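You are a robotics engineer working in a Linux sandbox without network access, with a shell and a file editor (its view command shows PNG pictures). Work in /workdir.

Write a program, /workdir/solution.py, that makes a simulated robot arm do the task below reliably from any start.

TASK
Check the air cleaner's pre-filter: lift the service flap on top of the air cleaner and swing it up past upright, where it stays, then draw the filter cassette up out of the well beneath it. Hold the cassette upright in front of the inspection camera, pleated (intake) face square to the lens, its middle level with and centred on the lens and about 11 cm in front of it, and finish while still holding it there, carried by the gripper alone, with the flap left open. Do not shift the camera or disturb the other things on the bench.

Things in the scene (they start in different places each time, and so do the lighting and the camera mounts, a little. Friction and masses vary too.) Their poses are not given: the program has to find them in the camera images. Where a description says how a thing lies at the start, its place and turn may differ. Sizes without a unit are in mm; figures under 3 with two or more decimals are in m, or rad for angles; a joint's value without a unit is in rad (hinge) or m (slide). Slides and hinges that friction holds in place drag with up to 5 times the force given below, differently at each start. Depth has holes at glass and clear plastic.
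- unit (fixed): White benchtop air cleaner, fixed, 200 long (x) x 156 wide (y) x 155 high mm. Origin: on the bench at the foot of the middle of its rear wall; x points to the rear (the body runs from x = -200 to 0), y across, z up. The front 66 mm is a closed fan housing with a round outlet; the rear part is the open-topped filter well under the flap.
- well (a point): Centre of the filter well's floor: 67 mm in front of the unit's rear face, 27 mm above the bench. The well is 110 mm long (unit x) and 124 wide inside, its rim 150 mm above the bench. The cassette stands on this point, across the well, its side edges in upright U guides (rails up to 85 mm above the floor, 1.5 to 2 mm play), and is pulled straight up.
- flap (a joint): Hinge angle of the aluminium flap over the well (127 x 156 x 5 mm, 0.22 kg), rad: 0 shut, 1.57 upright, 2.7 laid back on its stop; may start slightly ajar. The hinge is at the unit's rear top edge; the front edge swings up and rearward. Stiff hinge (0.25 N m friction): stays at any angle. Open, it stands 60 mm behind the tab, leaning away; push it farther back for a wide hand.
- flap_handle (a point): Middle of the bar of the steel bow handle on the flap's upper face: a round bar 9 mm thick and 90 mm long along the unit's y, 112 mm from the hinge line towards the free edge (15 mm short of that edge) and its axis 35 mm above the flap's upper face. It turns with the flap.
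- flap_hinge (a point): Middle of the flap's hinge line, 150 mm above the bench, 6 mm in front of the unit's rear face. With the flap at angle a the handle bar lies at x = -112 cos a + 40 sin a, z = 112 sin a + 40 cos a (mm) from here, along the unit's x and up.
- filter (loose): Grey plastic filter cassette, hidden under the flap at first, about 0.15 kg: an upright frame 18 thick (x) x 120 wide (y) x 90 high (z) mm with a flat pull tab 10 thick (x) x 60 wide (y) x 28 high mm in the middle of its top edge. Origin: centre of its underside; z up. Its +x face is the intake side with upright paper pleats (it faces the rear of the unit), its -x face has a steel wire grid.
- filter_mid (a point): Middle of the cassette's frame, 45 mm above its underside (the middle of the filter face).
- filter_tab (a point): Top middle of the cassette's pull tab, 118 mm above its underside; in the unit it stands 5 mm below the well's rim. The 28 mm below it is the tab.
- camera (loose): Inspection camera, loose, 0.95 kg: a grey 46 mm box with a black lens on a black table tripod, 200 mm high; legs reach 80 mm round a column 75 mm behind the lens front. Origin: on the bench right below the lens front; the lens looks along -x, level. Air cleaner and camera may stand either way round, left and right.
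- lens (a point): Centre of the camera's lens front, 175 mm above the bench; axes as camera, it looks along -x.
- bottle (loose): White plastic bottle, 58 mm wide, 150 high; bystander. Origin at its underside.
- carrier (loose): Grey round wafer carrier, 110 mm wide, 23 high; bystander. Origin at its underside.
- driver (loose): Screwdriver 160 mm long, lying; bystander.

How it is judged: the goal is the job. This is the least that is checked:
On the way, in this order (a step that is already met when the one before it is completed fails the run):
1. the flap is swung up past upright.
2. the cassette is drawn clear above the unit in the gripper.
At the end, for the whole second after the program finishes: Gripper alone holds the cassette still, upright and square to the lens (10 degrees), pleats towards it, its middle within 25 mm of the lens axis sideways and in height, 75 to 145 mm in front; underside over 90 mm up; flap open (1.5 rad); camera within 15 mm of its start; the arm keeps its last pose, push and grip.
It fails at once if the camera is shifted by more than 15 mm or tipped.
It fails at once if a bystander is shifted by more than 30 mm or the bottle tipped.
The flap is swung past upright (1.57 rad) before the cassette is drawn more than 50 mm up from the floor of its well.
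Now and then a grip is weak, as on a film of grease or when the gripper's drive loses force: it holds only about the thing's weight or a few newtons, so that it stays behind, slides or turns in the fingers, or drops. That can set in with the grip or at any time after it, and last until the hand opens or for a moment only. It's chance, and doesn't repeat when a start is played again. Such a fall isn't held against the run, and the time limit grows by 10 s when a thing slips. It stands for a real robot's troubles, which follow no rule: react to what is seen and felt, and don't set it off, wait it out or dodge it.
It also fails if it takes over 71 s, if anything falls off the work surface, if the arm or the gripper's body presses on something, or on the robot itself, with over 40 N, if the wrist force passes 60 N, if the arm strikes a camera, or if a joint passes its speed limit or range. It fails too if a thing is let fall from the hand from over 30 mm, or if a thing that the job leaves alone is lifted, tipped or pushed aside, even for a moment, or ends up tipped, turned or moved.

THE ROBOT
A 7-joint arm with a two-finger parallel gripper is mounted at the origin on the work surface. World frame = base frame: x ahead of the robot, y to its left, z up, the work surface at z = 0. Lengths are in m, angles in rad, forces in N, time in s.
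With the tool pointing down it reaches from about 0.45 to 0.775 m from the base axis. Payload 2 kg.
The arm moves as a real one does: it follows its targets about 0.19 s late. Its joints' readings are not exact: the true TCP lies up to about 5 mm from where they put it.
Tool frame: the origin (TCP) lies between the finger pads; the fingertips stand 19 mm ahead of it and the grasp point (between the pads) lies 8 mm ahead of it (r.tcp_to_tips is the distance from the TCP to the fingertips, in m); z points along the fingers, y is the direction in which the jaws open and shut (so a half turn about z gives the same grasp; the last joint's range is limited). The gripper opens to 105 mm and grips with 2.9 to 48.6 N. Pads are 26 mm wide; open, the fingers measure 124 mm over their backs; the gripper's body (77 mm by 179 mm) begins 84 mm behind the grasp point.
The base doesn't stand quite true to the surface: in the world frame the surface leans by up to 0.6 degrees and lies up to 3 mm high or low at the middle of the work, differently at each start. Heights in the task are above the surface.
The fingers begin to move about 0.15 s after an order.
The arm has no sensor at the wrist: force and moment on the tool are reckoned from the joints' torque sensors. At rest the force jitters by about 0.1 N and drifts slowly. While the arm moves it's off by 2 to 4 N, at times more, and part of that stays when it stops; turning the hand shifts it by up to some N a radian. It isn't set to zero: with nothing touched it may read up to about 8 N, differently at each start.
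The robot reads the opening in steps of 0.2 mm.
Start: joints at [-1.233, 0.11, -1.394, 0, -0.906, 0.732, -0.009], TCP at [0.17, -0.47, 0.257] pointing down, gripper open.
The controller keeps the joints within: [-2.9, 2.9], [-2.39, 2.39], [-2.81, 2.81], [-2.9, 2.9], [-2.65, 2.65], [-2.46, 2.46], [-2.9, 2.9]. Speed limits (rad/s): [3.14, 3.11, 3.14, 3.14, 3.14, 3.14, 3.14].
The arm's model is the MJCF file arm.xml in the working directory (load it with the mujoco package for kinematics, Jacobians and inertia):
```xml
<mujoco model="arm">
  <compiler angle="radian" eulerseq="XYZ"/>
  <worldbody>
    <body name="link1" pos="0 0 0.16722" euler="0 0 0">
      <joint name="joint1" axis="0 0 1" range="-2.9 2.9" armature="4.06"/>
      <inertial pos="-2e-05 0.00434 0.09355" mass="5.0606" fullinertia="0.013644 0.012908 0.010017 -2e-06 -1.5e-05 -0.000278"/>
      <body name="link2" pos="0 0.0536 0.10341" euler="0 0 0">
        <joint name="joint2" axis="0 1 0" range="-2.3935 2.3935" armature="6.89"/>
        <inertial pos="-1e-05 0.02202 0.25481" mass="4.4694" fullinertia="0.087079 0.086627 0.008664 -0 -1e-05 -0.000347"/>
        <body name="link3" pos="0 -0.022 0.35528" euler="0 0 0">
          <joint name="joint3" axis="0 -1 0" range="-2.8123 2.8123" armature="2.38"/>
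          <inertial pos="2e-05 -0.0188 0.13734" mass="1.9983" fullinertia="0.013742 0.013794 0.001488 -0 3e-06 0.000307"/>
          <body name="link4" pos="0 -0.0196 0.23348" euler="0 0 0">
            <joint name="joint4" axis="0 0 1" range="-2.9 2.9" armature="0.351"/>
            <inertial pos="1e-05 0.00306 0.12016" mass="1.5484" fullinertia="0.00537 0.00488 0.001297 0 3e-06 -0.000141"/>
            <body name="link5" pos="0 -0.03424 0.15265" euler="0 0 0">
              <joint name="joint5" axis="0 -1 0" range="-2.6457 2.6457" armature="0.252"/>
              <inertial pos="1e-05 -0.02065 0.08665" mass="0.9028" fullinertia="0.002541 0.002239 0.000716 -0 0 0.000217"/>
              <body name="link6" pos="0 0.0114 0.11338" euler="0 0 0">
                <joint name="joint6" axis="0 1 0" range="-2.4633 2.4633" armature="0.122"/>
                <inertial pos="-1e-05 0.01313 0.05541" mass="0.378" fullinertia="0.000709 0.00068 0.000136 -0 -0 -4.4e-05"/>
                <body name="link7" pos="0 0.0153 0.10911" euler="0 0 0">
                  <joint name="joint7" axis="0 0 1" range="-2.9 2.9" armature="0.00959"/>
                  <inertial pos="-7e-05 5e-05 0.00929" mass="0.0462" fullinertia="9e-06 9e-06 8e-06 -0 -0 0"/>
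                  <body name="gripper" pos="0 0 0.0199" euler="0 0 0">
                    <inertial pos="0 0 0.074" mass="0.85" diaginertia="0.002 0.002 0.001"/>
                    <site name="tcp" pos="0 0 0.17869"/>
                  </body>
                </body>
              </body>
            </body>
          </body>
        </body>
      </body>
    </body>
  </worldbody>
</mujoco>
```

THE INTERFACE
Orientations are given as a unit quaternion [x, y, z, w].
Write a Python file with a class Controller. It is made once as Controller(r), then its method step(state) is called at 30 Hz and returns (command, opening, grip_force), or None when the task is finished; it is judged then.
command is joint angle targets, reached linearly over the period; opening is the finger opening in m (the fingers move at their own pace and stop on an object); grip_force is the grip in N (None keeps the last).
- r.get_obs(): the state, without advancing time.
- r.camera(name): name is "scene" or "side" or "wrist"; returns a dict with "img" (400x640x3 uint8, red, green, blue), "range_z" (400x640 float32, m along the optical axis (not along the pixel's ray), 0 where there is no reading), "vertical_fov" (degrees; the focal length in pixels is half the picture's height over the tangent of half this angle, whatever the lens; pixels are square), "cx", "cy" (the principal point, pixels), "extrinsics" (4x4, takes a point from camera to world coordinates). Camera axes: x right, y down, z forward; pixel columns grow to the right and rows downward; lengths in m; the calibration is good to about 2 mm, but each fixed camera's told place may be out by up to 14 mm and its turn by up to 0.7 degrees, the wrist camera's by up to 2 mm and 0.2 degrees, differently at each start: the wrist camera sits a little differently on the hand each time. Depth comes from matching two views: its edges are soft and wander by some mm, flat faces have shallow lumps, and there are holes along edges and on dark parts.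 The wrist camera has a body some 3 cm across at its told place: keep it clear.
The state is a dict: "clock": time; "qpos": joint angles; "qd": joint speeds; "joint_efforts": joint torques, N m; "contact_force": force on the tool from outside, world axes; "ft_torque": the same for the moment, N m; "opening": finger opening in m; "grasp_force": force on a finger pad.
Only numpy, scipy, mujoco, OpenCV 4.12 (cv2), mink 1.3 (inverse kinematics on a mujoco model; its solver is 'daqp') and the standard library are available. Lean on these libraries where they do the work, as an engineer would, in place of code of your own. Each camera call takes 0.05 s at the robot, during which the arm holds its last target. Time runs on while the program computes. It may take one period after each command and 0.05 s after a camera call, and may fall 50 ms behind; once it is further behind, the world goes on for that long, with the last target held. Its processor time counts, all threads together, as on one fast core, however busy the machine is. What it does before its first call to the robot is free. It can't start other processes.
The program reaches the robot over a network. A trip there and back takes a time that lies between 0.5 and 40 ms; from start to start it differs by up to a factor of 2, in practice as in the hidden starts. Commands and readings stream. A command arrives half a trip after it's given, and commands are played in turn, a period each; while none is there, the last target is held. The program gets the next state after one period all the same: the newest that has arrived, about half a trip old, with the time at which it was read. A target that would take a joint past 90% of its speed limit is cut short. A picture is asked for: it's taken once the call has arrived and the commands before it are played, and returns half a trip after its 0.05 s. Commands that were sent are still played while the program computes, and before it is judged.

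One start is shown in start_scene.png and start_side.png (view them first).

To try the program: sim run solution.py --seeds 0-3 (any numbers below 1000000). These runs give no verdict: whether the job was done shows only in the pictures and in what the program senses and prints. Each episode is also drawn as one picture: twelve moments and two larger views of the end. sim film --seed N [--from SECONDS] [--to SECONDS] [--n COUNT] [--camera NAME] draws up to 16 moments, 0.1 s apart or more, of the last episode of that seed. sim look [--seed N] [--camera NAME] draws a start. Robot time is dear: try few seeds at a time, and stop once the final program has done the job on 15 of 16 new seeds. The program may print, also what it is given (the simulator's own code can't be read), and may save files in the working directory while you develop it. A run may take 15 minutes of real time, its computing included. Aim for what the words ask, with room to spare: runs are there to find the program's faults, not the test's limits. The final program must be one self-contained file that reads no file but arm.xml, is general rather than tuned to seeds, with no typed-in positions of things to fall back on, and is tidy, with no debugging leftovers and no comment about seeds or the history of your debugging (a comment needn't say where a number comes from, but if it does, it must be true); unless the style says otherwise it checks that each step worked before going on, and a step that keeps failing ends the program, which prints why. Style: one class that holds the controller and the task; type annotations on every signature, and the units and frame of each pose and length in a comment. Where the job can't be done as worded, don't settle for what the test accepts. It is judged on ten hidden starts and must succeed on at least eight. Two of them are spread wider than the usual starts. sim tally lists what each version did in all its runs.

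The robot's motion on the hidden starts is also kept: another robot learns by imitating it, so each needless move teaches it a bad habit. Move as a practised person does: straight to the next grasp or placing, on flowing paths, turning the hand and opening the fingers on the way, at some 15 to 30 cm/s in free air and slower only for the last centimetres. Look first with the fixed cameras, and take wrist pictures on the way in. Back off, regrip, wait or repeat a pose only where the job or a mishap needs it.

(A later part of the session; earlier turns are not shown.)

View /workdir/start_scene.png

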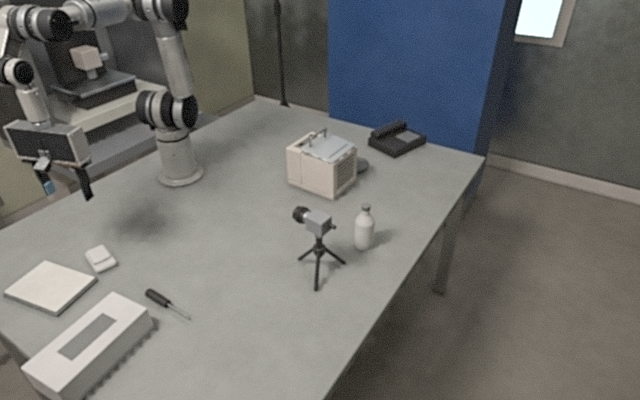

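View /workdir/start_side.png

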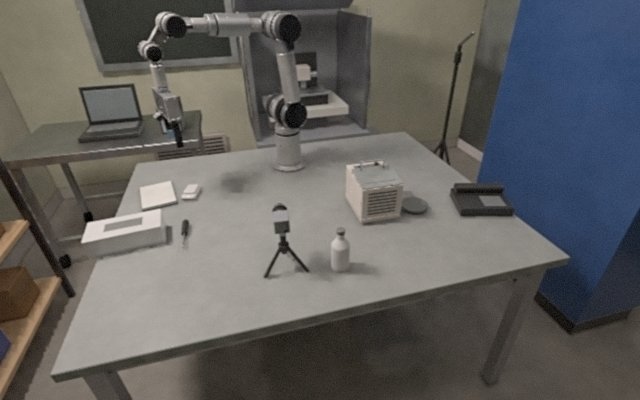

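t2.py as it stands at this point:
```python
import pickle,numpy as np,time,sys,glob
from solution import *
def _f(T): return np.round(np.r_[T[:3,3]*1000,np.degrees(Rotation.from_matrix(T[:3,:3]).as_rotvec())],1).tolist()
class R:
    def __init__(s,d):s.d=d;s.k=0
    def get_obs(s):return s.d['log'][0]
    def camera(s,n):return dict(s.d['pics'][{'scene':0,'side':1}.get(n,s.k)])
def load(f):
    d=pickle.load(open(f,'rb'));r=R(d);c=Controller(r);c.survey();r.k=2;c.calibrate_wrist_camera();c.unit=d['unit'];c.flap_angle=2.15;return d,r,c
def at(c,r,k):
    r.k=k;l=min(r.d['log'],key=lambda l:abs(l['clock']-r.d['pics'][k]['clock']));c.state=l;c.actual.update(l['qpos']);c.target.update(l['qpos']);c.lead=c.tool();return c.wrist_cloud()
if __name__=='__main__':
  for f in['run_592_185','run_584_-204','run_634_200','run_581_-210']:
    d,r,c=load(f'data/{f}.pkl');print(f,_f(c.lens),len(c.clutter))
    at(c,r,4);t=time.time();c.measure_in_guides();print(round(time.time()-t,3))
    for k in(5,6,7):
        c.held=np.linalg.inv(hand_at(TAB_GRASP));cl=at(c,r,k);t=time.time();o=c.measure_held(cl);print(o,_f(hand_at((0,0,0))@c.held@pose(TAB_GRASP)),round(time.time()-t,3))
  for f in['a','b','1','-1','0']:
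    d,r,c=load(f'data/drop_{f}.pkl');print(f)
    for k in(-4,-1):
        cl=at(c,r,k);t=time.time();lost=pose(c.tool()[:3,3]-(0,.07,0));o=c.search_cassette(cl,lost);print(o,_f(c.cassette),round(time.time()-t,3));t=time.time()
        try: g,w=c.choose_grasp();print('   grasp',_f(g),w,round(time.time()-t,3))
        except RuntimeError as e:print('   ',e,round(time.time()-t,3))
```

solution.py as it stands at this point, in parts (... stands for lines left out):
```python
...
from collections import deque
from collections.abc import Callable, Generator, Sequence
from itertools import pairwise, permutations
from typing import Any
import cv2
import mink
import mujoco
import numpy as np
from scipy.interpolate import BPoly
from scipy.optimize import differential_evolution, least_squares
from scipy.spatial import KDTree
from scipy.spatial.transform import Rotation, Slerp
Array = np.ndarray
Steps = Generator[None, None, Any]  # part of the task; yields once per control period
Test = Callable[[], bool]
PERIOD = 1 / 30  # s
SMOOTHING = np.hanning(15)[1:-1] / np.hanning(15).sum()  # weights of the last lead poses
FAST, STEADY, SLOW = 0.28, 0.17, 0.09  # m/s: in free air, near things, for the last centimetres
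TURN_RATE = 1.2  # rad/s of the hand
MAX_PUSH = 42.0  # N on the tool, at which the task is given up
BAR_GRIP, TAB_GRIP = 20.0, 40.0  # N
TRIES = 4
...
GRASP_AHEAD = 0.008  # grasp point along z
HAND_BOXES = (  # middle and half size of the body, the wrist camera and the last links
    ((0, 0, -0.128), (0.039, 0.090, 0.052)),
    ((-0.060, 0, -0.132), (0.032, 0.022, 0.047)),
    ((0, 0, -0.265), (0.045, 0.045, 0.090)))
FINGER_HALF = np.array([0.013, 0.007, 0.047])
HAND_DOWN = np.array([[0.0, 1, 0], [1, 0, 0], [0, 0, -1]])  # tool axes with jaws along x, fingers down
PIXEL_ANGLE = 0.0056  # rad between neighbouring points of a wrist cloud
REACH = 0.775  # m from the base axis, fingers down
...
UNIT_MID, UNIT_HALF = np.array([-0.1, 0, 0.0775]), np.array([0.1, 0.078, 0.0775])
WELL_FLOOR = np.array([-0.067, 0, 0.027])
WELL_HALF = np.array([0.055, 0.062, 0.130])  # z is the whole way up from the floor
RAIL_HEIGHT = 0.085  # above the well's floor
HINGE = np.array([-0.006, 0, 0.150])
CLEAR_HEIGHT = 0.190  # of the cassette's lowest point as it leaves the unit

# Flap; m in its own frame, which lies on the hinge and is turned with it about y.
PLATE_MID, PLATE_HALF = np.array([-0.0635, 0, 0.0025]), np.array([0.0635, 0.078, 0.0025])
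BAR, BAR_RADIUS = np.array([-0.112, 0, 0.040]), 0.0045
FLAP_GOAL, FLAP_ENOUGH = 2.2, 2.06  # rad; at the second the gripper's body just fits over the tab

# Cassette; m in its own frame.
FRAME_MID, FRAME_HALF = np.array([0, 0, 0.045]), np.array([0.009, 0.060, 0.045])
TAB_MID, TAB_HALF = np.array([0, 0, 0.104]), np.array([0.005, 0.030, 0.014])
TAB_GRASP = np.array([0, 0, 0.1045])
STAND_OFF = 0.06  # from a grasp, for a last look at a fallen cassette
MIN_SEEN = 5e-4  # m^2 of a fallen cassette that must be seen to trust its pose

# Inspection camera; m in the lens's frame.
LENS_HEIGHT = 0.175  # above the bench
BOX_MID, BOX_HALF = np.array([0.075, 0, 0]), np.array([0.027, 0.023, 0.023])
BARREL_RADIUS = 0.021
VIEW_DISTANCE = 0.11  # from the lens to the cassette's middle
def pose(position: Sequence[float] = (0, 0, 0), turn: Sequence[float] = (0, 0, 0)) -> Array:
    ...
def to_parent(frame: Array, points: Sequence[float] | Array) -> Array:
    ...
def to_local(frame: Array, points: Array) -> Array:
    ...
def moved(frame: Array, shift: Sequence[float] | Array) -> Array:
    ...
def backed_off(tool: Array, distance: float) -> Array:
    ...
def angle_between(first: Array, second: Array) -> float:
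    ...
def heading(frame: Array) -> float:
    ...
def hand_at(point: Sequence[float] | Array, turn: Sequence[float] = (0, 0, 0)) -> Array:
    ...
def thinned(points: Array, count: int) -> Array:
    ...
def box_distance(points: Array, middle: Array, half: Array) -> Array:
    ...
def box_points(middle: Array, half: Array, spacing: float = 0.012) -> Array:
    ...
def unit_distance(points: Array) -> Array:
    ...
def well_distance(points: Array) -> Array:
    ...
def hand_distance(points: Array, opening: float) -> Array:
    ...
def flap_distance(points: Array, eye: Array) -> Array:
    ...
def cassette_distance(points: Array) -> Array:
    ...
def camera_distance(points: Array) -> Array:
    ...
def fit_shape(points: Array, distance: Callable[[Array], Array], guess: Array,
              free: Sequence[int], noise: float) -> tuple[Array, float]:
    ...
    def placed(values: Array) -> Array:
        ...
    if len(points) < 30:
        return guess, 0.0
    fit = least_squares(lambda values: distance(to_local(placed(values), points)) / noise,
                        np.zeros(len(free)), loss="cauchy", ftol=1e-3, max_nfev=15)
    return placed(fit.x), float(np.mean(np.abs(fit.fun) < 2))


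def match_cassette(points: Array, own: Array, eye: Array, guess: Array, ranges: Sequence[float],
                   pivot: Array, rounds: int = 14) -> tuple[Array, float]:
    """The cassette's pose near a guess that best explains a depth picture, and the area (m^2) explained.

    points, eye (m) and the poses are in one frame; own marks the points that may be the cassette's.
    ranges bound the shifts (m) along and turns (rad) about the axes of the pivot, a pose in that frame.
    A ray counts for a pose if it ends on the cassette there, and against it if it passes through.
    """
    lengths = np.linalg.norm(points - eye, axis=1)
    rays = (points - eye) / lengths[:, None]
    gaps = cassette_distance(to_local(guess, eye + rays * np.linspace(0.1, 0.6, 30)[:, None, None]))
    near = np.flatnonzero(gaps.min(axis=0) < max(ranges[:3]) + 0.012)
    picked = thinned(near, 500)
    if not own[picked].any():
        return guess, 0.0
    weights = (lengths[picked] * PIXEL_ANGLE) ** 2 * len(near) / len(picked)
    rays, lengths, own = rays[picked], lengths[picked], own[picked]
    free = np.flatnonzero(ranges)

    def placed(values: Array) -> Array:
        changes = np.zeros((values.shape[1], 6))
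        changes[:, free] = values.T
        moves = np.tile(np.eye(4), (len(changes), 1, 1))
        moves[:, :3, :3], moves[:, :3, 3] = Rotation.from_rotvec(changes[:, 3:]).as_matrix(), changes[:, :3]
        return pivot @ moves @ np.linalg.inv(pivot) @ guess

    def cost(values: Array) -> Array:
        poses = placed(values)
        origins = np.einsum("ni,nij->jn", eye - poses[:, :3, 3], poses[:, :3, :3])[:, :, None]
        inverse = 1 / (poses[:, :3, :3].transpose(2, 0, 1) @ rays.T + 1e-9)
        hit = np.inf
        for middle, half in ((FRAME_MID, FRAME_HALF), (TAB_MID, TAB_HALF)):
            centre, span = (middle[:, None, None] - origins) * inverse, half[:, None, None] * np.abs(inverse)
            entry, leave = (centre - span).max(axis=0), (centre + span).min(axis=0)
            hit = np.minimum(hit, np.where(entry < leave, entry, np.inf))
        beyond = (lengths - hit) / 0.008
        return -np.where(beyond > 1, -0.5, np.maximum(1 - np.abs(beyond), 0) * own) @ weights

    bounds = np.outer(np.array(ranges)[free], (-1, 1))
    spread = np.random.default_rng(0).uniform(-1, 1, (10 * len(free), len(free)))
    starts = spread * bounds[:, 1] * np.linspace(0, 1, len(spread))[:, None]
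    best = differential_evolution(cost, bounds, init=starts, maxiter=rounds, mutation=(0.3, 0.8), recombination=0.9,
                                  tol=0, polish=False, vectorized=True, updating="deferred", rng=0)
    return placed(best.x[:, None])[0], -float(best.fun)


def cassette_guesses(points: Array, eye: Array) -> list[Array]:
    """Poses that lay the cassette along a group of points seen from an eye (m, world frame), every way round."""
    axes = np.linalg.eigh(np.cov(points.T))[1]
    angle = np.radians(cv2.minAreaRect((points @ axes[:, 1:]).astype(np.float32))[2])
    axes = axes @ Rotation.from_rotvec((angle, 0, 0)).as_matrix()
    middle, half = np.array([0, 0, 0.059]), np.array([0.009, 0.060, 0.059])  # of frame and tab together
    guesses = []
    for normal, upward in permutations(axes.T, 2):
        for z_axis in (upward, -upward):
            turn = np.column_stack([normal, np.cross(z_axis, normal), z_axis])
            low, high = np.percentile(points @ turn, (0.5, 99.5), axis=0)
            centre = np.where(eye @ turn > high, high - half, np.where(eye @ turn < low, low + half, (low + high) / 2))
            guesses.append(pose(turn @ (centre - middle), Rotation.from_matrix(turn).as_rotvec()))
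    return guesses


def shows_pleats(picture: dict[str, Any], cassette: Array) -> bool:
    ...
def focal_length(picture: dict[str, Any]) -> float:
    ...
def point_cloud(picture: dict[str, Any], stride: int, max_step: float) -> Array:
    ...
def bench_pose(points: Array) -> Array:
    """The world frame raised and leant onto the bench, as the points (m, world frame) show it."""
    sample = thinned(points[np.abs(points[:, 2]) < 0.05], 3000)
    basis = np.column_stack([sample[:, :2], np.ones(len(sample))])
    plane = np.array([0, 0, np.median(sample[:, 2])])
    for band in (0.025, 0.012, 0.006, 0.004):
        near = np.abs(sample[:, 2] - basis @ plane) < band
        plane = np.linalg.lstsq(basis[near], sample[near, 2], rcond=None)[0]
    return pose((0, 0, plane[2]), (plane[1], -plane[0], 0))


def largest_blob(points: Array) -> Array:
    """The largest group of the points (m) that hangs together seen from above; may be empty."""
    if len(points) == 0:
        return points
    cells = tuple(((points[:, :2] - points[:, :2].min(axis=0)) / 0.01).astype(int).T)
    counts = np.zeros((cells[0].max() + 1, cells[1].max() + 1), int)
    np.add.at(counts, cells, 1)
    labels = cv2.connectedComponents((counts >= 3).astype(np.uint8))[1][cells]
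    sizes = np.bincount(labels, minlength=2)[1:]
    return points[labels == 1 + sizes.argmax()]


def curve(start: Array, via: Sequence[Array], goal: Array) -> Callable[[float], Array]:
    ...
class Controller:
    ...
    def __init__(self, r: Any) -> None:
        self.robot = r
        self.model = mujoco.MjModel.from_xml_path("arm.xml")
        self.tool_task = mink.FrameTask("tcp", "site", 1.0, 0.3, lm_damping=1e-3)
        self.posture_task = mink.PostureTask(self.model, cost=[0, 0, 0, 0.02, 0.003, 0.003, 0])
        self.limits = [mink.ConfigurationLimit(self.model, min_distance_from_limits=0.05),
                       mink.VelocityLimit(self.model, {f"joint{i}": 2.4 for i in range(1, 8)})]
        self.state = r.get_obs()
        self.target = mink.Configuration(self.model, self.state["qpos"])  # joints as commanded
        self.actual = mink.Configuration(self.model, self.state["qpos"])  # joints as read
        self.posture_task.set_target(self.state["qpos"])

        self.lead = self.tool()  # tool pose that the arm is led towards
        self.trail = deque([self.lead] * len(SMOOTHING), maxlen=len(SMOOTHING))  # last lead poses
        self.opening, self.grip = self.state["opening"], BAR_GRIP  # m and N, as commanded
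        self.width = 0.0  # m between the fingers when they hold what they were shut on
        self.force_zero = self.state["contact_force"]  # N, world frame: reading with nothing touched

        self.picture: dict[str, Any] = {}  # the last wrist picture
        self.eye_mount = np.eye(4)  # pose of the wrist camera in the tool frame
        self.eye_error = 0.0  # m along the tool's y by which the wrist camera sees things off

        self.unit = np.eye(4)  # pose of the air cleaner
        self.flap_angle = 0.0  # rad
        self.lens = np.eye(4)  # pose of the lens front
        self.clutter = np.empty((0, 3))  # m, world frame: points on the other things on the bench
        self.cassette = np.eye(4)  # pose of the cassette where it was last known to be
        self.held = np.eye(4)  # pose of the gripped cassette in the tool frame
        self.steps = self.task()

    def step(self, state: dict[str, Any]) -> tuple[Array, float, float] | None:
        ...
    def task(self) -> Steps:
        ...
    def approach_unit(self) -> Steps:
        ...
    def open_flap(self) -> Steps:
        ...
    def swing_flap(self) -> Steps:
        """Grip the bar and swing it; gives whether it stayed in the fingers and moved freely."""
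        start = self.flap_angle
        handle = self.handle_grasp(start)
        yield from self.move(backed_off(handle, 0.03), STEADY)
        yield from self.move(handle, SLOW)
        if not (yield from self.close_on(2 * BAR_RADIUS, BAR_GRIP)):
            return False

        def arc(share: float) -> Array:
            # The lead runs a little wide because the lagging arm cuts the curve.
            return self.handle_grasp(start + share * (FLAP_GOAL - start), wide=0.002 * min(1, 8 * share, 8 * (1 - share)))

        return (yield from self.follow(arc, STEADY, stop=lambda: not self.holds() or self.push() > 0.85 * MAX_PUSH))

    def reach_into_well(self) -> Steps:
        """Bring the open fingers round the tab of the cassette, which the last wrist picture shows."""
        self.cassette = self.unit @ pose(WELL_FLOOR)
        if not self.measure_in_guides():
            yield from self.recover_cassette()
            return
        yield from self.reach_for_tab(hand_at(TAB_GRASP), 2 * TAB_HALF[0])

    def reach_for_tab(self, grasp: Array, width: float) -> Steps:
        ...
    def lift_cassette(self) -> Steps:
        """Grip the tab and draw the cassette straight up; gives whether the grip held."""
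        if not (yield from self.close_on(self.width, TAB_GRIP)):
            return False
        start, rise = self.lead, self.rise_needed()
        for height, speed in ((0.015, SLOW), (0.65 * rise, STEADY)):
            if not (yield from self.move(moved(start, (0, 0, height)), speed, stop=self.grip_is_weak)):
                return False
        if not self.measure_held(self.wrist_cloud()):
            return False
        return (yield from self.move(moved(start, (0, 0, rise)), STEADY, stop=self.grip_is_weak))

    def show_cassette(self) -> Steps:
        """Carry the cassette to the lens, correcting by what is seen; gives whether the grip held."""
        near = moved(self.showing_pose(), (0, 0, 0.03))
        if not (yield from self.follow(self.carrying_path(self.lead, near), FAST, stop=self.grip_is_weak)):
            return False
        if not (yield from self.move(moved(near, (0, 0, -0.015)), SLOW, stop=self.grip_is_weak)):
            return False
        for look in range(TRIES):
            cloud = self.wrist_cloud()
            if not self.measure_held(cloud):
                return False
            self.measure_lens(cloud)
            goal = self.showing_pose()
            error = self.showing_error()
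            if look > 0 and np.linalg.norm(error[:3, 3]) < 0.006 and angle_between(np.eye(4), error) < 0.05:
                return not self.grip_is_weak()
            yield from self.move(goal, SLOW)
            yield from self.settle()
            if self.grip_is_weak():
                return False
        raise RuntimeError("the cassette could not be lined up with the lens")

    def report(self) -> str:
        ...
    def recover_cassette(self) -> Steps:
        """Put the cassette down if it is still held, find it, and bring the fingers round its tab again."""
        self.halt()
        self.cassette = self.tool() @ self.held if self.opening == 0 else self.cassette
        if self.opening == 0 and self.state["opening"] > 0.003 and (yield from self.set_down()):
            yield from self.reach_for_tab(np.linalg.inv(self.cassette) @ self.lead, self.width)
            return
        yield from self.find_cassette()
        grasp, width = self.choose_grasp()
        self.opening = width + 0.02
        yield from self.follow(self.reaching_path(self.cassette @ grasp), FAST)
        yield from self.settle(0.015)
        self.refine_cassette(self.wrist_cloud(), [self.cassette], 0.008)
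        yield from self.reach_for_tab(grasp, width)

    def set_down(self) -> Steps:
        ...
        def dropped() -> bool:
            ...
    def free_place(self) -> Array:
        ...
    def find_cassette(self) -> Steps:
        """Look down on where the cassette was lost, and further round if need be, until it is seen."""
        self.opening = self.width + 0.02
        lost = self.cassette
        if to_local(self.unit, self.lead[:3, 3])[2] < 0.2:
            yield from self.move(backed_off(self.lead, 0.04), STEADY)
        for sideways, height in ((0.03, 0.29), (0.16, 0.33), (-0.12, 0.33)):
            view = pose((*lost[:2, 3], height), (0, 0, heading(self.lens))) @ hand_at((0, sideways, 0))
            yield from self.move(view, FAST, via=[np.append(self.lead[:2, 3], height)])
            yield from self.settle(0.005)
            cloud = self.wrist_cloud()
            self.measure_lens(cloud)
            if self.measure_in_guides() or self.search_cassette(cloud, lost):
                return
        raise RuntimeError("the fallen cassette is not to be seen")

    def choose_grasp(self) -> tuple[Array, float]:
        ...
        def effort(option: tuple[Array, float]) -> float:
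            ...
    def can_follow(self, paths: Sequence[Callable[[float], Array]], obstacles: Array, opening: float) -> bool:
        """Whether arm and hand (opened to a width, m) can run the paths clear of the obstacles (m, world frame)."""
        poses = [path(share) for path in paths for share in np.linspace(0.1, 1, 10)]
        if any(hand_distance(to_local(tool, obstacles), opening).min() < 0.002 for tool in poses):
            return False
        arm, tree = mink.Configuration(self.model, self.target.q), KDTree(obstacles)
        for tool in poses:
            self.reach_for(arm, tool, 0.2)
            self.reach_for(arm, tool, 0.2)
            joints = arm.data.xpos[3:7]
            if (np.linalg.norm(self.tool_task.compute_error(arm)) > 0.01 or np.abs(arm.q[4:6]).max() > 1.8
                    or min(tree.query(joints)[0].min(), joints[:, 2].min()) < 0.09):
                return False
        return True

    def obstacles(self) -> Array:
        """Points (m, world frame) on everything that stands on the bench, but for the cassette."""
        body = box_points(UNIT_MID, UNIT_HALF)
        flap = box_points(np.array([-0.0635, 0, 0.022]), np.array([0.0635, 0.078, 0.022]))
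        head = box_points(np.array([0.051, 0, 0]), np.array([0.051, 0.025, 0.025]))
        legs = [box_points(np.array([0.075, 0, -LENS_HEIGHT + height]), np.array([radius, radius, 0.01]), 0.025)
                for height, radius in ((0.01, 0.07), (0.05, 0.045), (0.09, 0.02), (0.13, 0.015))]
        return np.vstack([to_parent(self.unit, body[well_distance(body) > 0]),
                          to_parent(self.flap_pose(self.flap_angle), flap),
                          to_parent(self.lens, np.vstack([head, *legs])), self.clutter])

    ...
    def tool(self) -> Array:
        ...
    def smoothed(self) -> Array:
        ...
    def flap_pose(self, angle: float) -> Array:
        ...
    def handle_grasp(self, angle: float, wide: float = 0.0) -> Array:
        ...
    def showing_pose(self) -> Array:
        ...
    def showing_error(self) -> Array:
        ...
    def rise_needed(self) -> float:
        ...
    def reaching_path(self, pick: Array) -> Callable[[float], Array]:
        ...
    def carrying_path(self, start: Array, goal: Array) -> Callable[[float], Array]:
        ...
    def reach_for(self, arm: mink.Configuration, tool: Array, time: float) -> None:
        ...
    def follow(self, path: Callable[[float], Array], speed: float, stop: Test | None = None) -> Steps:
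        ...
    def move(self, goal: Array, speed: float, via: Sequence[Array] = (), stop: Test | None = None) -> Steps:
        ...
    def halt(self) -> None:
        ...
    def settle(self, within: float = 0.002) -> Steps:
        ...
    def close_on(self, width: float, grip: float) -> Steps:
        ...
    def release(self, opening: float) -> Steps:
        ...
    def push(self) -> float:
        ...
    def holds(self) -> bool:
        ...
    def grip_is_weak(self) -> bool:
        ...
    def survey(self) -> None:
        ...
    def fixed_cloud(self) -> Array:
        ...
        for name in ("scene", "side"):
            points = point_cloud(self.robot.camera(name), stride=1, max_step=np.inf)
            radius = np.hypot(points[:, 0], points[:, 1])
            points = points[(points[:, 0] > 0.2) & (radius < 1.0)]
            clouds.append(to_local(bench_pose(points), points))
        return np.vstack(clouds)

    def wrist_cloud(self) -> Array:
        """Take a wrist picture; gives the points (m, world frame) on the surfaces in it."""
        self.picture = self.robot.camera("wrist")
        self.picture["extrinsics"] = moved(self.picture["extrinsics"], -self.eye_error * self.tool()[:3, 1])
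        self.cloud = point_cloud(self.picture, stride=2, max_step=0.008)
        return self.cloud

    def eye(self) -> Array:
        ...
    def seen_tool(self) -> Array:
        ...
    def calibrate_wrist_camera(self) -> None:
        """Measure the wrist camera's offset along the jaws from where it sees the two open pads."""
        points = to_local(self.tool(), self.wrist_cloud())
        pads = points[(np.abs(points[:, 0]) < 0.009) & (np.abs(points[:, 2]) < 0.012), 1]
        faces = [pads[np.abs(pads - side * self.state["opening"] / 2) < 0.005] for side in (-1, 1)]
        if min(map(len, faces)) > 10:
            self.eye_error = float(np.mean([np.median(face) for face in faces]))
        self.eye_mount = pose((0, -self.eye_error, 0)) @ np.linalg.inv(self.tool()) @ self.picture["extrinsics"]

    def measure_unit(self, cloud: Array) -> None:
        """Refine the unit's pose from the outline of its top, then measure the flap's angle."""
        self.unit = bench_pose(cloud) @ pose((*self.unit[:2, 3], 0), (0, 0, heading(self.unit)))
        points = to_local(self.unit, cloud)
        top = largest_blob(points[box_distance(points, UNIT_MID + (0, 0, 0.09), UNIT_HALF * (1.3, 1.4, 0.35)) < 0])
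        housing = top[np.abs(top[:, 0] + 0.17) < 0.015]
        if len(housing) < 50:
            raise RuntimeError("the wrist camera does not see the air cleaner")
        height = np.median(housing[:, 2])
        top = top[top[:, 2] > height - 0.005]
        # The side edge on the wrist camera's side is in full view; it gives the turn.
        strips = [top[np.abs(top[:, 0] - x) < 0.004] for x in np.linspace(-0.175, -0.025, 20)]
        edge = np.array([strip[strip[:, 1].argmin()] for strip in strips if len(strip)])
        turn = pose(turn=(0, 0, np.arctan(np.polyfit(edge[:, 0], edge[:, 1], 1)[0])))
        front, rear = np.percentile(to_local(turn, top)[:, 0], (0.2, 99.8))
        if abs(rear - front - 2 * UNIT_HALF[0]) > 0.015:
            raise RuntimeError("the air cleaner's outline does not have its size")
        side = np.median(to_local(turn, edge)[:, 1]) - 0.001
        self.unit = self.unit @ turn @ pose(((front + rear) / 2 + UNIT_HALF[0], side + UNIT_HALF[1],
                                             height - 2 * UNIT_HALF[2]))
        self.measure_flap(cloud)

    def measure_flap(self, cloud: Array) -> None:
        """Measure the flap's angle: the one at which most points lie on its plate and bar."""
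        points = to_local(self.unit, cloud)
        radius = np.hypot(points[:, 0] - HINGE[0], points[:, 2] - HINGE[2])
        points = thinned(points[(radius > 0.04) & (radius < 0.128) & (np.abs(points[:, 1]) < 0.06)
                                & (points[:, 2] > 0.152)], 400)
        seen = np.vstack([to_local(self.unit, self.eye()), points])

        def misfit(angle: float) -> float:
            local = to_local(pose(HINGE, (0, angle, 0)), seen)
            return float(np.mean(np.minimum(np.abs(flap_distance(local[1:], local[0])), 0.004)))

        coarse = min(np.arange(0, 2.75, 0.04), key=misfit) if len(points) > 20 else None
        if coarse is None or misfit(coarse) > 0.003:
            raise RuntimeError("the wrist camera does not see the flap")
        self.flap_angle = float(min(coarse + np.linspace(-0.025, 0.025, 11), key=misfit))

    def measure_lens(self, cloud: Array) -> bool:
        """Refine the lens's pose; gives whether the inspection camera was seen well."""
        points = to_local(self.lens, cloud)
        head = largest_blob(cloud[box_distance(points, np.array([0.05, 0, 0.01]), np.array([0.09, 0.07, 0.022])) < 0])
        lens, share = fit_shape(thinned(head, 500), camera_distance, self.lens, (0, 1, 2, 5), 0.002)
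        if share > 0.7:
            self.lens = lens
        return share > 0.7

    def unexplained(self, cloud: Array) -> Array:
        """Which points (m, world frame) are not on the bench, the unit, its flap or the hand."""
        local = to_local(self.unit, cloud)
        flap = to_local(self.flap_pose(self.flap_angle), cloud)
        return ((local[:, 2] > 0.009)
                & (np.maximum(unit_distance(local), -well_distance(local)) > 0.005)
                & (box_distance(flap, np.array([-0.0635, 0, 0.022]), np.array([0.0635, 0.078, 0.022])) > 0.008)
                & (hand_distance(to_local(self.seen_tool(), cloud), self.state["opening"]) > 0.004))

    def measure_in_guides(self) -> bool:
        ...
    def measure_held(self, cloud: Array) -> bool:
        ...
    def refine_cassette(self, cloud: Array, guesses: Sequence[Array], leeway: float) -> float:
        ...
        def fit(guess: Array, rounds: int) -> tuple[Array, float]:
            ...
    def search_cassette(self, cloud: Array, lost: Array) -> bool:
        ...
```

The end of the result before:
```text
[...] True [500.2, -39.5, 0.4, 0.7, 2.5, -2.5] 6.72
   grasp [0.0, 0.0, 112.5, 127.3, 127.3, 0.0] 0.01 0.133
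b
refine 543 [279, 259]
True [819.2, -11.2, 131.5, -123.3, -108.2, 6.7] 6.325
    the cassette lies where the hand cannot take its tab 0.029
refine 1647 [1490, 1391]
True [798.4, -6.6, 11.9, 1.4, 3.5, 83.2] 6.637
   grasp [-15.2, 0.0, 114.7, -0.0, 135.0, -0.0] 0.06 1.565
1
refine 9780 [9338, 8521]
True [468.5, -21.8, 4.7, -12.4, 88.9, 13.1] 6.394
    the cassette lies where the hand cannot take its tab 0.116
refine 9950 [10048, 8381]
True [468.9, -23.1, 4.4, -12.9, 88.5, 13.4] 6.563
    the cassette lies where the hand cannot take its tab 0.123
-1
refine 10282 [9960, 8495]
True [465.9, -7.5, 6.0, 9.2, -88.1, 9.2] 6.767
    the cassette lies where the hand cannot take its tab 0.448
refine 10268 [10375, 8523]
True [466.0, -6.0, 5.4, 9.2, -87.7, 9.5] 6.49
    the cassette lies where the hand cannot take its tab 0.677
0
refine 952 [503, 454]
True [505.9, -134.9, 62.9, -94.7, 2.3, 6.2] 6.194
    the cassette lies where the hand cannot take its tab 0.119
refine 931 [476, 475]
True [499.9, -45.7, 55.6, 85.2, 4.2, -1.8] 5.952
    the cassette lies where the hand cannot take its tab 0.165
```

```bash
cd /workdir; python - <<'E'
s=open('solution.py').read()
a=s.index('def match_cassette');b=s.index('def cassette_guesses')
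s=s[:a]+'''def box_hits(origins: Array, rays: Array, middle: Array, half: Array) -> Array:
    """How far (m) rays run until they enter a box; inf if they miss. x, y, z of the box's frame come first."""
    inverse = 1 / (rays + 1e-9)
    centre, span = (middle - origins.T).T * inverse, (half * np.abs(inverse).T).T
    entry, leave = (centre - span).max(axis=0), (centre + span).min(axis=0)
    return np.where(entry < leave, entry, np.inf)


def match_cassette(points: Array, is_own: Callable[[Array], Array], eye: Array, guess: Array,
                   ranges: Sequence[float], pivot: Array, rounds: int) -> tuple[Array, float]:
    """The cassette's pose near a guess that best explains a depth picture, and the area (m^2) it explains.

    The points and the eye (m) are in the world frame; is_own tells which points may be the cassette's.
    ranges bound the shifts (m) along and the turns (rad) about the axes of the pivot pose.
    A ray counts for a pose if it ends on the cassette there, and against it if it passes through.
    """
    near = box_hits(to_local(guess, eye)[:, None], ((points - eye) @ guess[:3, :3]).T,
                    OUTLINE_MID, OUTLINE_HALF + max(ranges[:3]) + 0.004) < 1.03
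    sample = thinned(points[near], 2500)
    own = is_own(sample)
    if own.sum() < 10:
        return guess, 0.0
    groups = [thinned(sample[own], 150), thinned(sample[~own], 200)]
    shares = np.repeat([own.mean() / len(groups[0]), (1 - own.mean()) / max(len(groups[1]), 1)], list(map(len, groups)))
    lengths = np.linalg.norm(np.vstack(groups) - eye, axis=1)
    rays = (np.vstack(groups) - eye).T / lengths
    areas = (lengths * PIXEL_ANGLE) ** 2 * near.sum() * shares
    own = np.arange(len(lengths)) < len(groups[0])
    free = np.flatnonzero(ranges)

    def placed(values: Array) -> Array:
        changes = np.zeros((values.shape[1], 6))
        changes[:, free] = values.T
        moves = np.tile(np.eye(4), (len(changes), 1, 1))
        moves[:, :3, :3], moves[:, :3, 3] = Rotation.from_rotvec(changes[:, 3:]).as_matrix(), changes[:, :3]
        return pivot @ moves @ np.linalg.inv(pivot) @ guess

    def cost(values: Array) -> Array:
        poses = placed(values)
        origins = np.einsum("ni,nij->jn", eye - poses[:, :3, 3], poses[:, :3, :3])[:, :, None]
        local = poses[:, :3, :3].transpose(2, 0, 1) @ rays
        hits = np.minimum(box_hits(origins, local, FRAME_MID, FRAME_HALF), box_hits(origins, local, TAB_MID, TAB_HALF))
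        beyond = (lengths - hits) / 0.010
        return -np.where(beyond > 1, -0.5, np.maximum(1 - beyond ** 2, 0) * own) @ areas

    bounds = np.outer(np.array(ranges)[free], (-1, 1))
    starts = np.random.default_rng(0).uniform(-1, 1, (8 * len(free), len(free))) * bounds[:, 1]
    starts *= np.linspace(0, 1, len(starts))[:, None]
    best = differential_evolution(cost, bounds, init=starts, maxiter=rounds, mutation=(0.4, 0.9), recombination=0.9,
                                  tol=0, polish=False, vectorized=True, updating="deferred", rng=0)
    return placed(best.x[:, None])[0], -float(best.fun)


'''+s[b:]
s=s.replace('''    middle, half = np.array([0, 0, 0.059]), np.array([0.009, 0.060, 0.059])  # of frame and tab together
''','').replace('''            centre = np.where(eye @ turn > high, high - half, np.where(eye @ turn < low, low + half, (low + high) / 2))
            guesses.append(pose(turn @ (centre - middle), Rotation.from_matrix(turn).as_rotvec()))''','''            centre = np.select([eye @ turn > high, eye @ turn < low],
                               [high - OUTLINE_HALF, low + OUTLINE_HALF], (low + high) / 2)
            if np.all(high - low < 2 * OUTLINE_HALF + 0.025):
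                guesses.append(pose(turn @ (centre - OUTLINE_MID), Rotation.from_matrix(turn).as_rotvec()))''')
s=s.replace("TAB_GRASP = np","OUTLINE_MID, OUTLINE_HALF = np.array([0, 0, 0.059]), np.array([0.009, 0.060, 0.059])  # frame and tab\nTAB_GRASP = np")
s=s.replace("BAR, BAR_RADIUS =","FLAP_MID, FLAP_HALF = np.array([-0.0635, 0, 0.022]), np.array([0.0635, 0.078, 0.022])  # plate and handle\nBAR, BAR_RADIUS =")
s=s.replace("np.array([-0.0635, 0, 0.022]), np.array([0.0635, 0.078, 0.022]))","FLAP_MID, FLAP_HALF)")
a=s.index('def largest_blob');b=s.index('def curve')
s=s[:a]+'''def blobs(points: Array) -> list[Array]:
    """The groups of points (m) that hang together seen from above, largest first; an empty one comes last."""
    if len(points) == 0:
        return [points]
    cells = tuple(((points[:, :2] - points[:, :2].min(axis=0)) / 0.01).astype(int).T)
    counts = np.zeros((cells[0].max() + 1, cells[1].max() + 1), int)
    np.add.at(counts, cells, 1)
    total, labels = cv2.connectedComponents((counts >= 3).astype(np.uint8))
    return sorted((points[labels[cells] == label] for label in range(1, total + 1)), key=len, reverse=True)


'''+s[b:]
import re
s=re.sub(r'largest_blob\((.*)\)\n',r'blobs(\1)[0]\n',s)
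a=s.index('    def unexplained')
s=s[:a]+'''    def unexplained(self, points: Array) -> Array:
        """Which points (m, world frame) of the last wrist picture are not on the bench, unit, flap or hand."""
        local = to_local(self.unit, points)
        return ((to_local(self.bench, points)[:, 2] > 0.007)
                & (np.maximum(unit_distance(local), -well_distance(local)) > 0.005)
                & (box_distance(to_local(self.flap_pose(self.flap_angle), points), FLAP_MID, FLAP_HALF) > 0.008)
                & (hand_distance(to_local(self.seen_tool(), points), self.state["opening"]) > 0.003))

    def match(self, guess: Array, ranges: Sequence[float], pivot: Array, rounds: int) -> tuple[Array, float]:
        """match_cassette on the last wrist picture."""
        return match_cassette(self.cloud, self.unexplained, self.eye(), guess, ranges, pivot, rounds)

    def measure_in_guides(self) -> bool:
        """Look for the cassette standing in its guides; gives whether it is there."""
        seated = self.unit @ pose(WELL_FLOOR)
        found, area = self.match(seated, (0.005, 0, 0.005, 0, 0, 0), seated, 6)
        print('guides', round(area*1e6), (to_local(seated, found[:3, 3])*1000).round(1))
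        if area > MIN_SEEN:
            self.cassette = found
        return area > MIN_SEEN

    def measure_held(self) -> bool:
        """Measure the cassette's pose between the pads; gives whether it is still about where it was."""
        tool = self.seen_tool()
        found, area = self.match(tool @ self.held, (0.012, 0, 0.022, 0, 0.45, 0), tool @ pose((0, 0, GRASP_AHEAD)), 12)
        held = np.linalg.inv(tool) @ found
        slide = np.linalg.norm(to_parent(held, TAB_MID) - to_parent(self.held, TAB_MID))
        slip = max(slide / 0.006, angle_between(held, self.held) / 0.12)
        print('held', round(area*1e6), round(slide*1000,1), round(np.degrees(angle_between(held, self.held)),1))
        if area < MIN_SEEN / 3:
            return False
        if slip > 0.4:  # less is the measurement's own scatter
            self.held = held
        return bool(slip < 1)

    def fit_resting(self, guesses: Sequence[Array], leeway: float) -> tuple[Array, float]:
        """Pose of the resting cassette within a leeway (m) of the best of some poses, and the area seen (m^2)."""
        def fit(guess: Array, size: float, rounds: int) -> tuple[Array, float]:
            return self.match(guess, [size] * 3 + [10 * size] * 3, guess @ pose(FRAME_MID), rounds)

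        likely = sorted((fit(guess, leeway, 8) for guess in guesses), key=lambda result: -result[1])[:2]
        found, area = max((fit(guess, leeway / 2, 25) for guess, _ in likely), key=lambda result: result[1])
        print('refine', round(area*1e6), [round(a*1e6) for _,a in likely])
        # The faces lie a little within the frame, which makes a lying cassette seem sunk into the bench.
        lowest = to_local(self.bench, to_parent(found, box_points(FRAME_MID, FRAME_HALF, 1.0)))[:, 2].min()
        return moved(found, (0, 0, np.clip(-lowest, 0, 0.004))), area if lowest > -0.012 else 0.0

    def search_cassette(self, lost: Array) -> bool:
        """Look for the cassette, lying any way, near the pose it was lost from; gives whether it was found."""
        points = self.cloud[(np.linalg.norm(self.cloud[:, :2] - lost[:2, 3], axis=1) < 0.28)
                            & (to_local(self.bench, self.cloud)[:, 2] > 0.007)]
        points = points[self.unexplained(points) & (camera_distance(to_local(self.lens, points)) > 0.015)]
        groups = [group for group in blobs(points) if len(group) > 60]
        for group in sorted(groups, key=lambda group: np.linalg.norm(group[:, :2].mean(axis=0) - lost[:2, 3])):
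            guesses = cassette_guesses(group, self.eye())
            found, area = self.fit_resting(guesses, 0.012) if guesses else (lost, 0.0)
            print('  blob', len(group), len(guesses), np.mean(np.abs(cassette_distance(to_local(found, group))) < 0.005))
            if area > MIN_SEEN and np.mean(np.abs(cassette_distance(to_local(found, group))) < 0.005) > 0.75:
                break
        else:
            return False
        sight = to_local(found, self.eye()) - FRAME_MID
        if abs(sight[0]) > 0.6 * np.linalg.norm(sight):
            wrong_way = shows_pleats(self.picture, found) != (sight[0] > 0)
        else:  # seen edge on, it is taken to face much as it did
            wrong_way = found[:3, 0] @ lost[:3, 0] < 0
        self.cassette = found @ pose(turn=(0, 0, np.pi * wrong_way))
        return True
'''
# one stored wrist view instead of clouds handed round
s=s.replace('''    def wrist_cloud(self) -> Array:
        """Take a wrist picture; gives the points (m, world frame) on the surfaces in it."""''','''    def look(self) -> None:
        """Take a wrist picture, which the measurements below then work on."""''').replace('''        return self.cloud

''','''        self.bench = bench_pose(self.cloud)

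''')
s=s.replace('''        points = to_local(self.tool(), self.wrist_cloud())''','''        self.look()
        points = to_local(self.tool(), self.cloud)''')
s=re.sub(r'( +)self\.(measure_\w+)\(self\.wrist_cloud\(\)\)',r'\1self.look()\n\1self.\2()',s)
s=s.replace('''        if not self.measure_held(self.wrist_cloud()):''','''        self.look()
        if not self.measure_held():''').replace('cloud = self.wrist_cloud()','self.look()')
s=s.replace('''        self.refine_cassette(self.wrist_cloud(), [self.cassette], 0.008)
''','''        self.look()
        found, area = self.fit_resting([self.cassette], 0.008)
        if area > MIN_SEEN:
            self.cassette = found
''')
s=re.sub(r'(measure_\w+)\(cloud\)',r'\1()',s);s=re.sub(r'(measure_\w+)\(self, cloud: Array\)',r'\1(self)',s)
s=s.replace('search_cassette(cloud, lost)','search_cassette(lost)').replace('bench_pose(cloud) @','self.bench @').replace('self.unit, cloud)','self.unit, self.cloud)').replace('self.lens, cloud)','self.lens, self.cloud)').replace('blobs(cloud[','blobs(self.cloud[')
s=s.replace('''the last wrist picture
        self.eye_mount''','''the last wrist picture
        self.cloud = np.empty((0, 3))  # m, world frame: points on the surfaces in it
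        self.bench = np.eye(4)  # pose of the bench top in it
        self.eye_mount''').replace('for look in range','for attempt in range').replace('if look > 0','if attempt > 0')
s=s.replace('''    sample = thinned(points[np.abs(points[:, 2]) < 0.05], 3000)''','''    sample = thinned(points[np.abs(points[:, 2]) < 0.05], 2000)''')
s=s.replace("MIN_SEEN = 5e-4  # m^2 of a fallen cassette","MIN_SEEN = 4.5e-4  # m^2 of a resting cassette")
s=s.replace('''        if any(hand_distance(to_local(tool, obstacles), opening).min() < 0.002 for tool in poses):
''','''        if any(hand_distance(to_local(tool, obstacles), opening).min() < 0.002 for tool in poses):
            print('   hit',[(i,obstacles[hand_distance(to_local(tool, obstacles), opening).argmin()].round(3)) for i,tool in enumerate(poses) if hand_distance(to_local(tool, obstacles), opening).min() < 0.002][:1])
''').replace('''< 0.09):
                return False''','''< 0.09):
                print('   ik',tool[:3,3].round(2),arm.q.round(2),np.linalg.norm(self.tool_task.compute_error(arm)),tree.query(joints)[0].min(), joints[:, 2].min())
                return False''')
open('solution.py','w').write(s)
E
sed -i 's/return c.wrist_cloud()/return c.look()/; s/c.measure_held(cl)/c.measure_held()/; s/search_cassette(cl,lost)/search_cassette(lost)/' t2.py; OMP_NUM_THREADS=1 python t2.py
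```

```text
Traceback (most recent call last):
  File "/workdir/t2.py", line 2, in <module>
    from solution import *
  File "/workdir/solution.py", line 456
    if not self.look()
                      ^
SyntaxError: expected ':'
```

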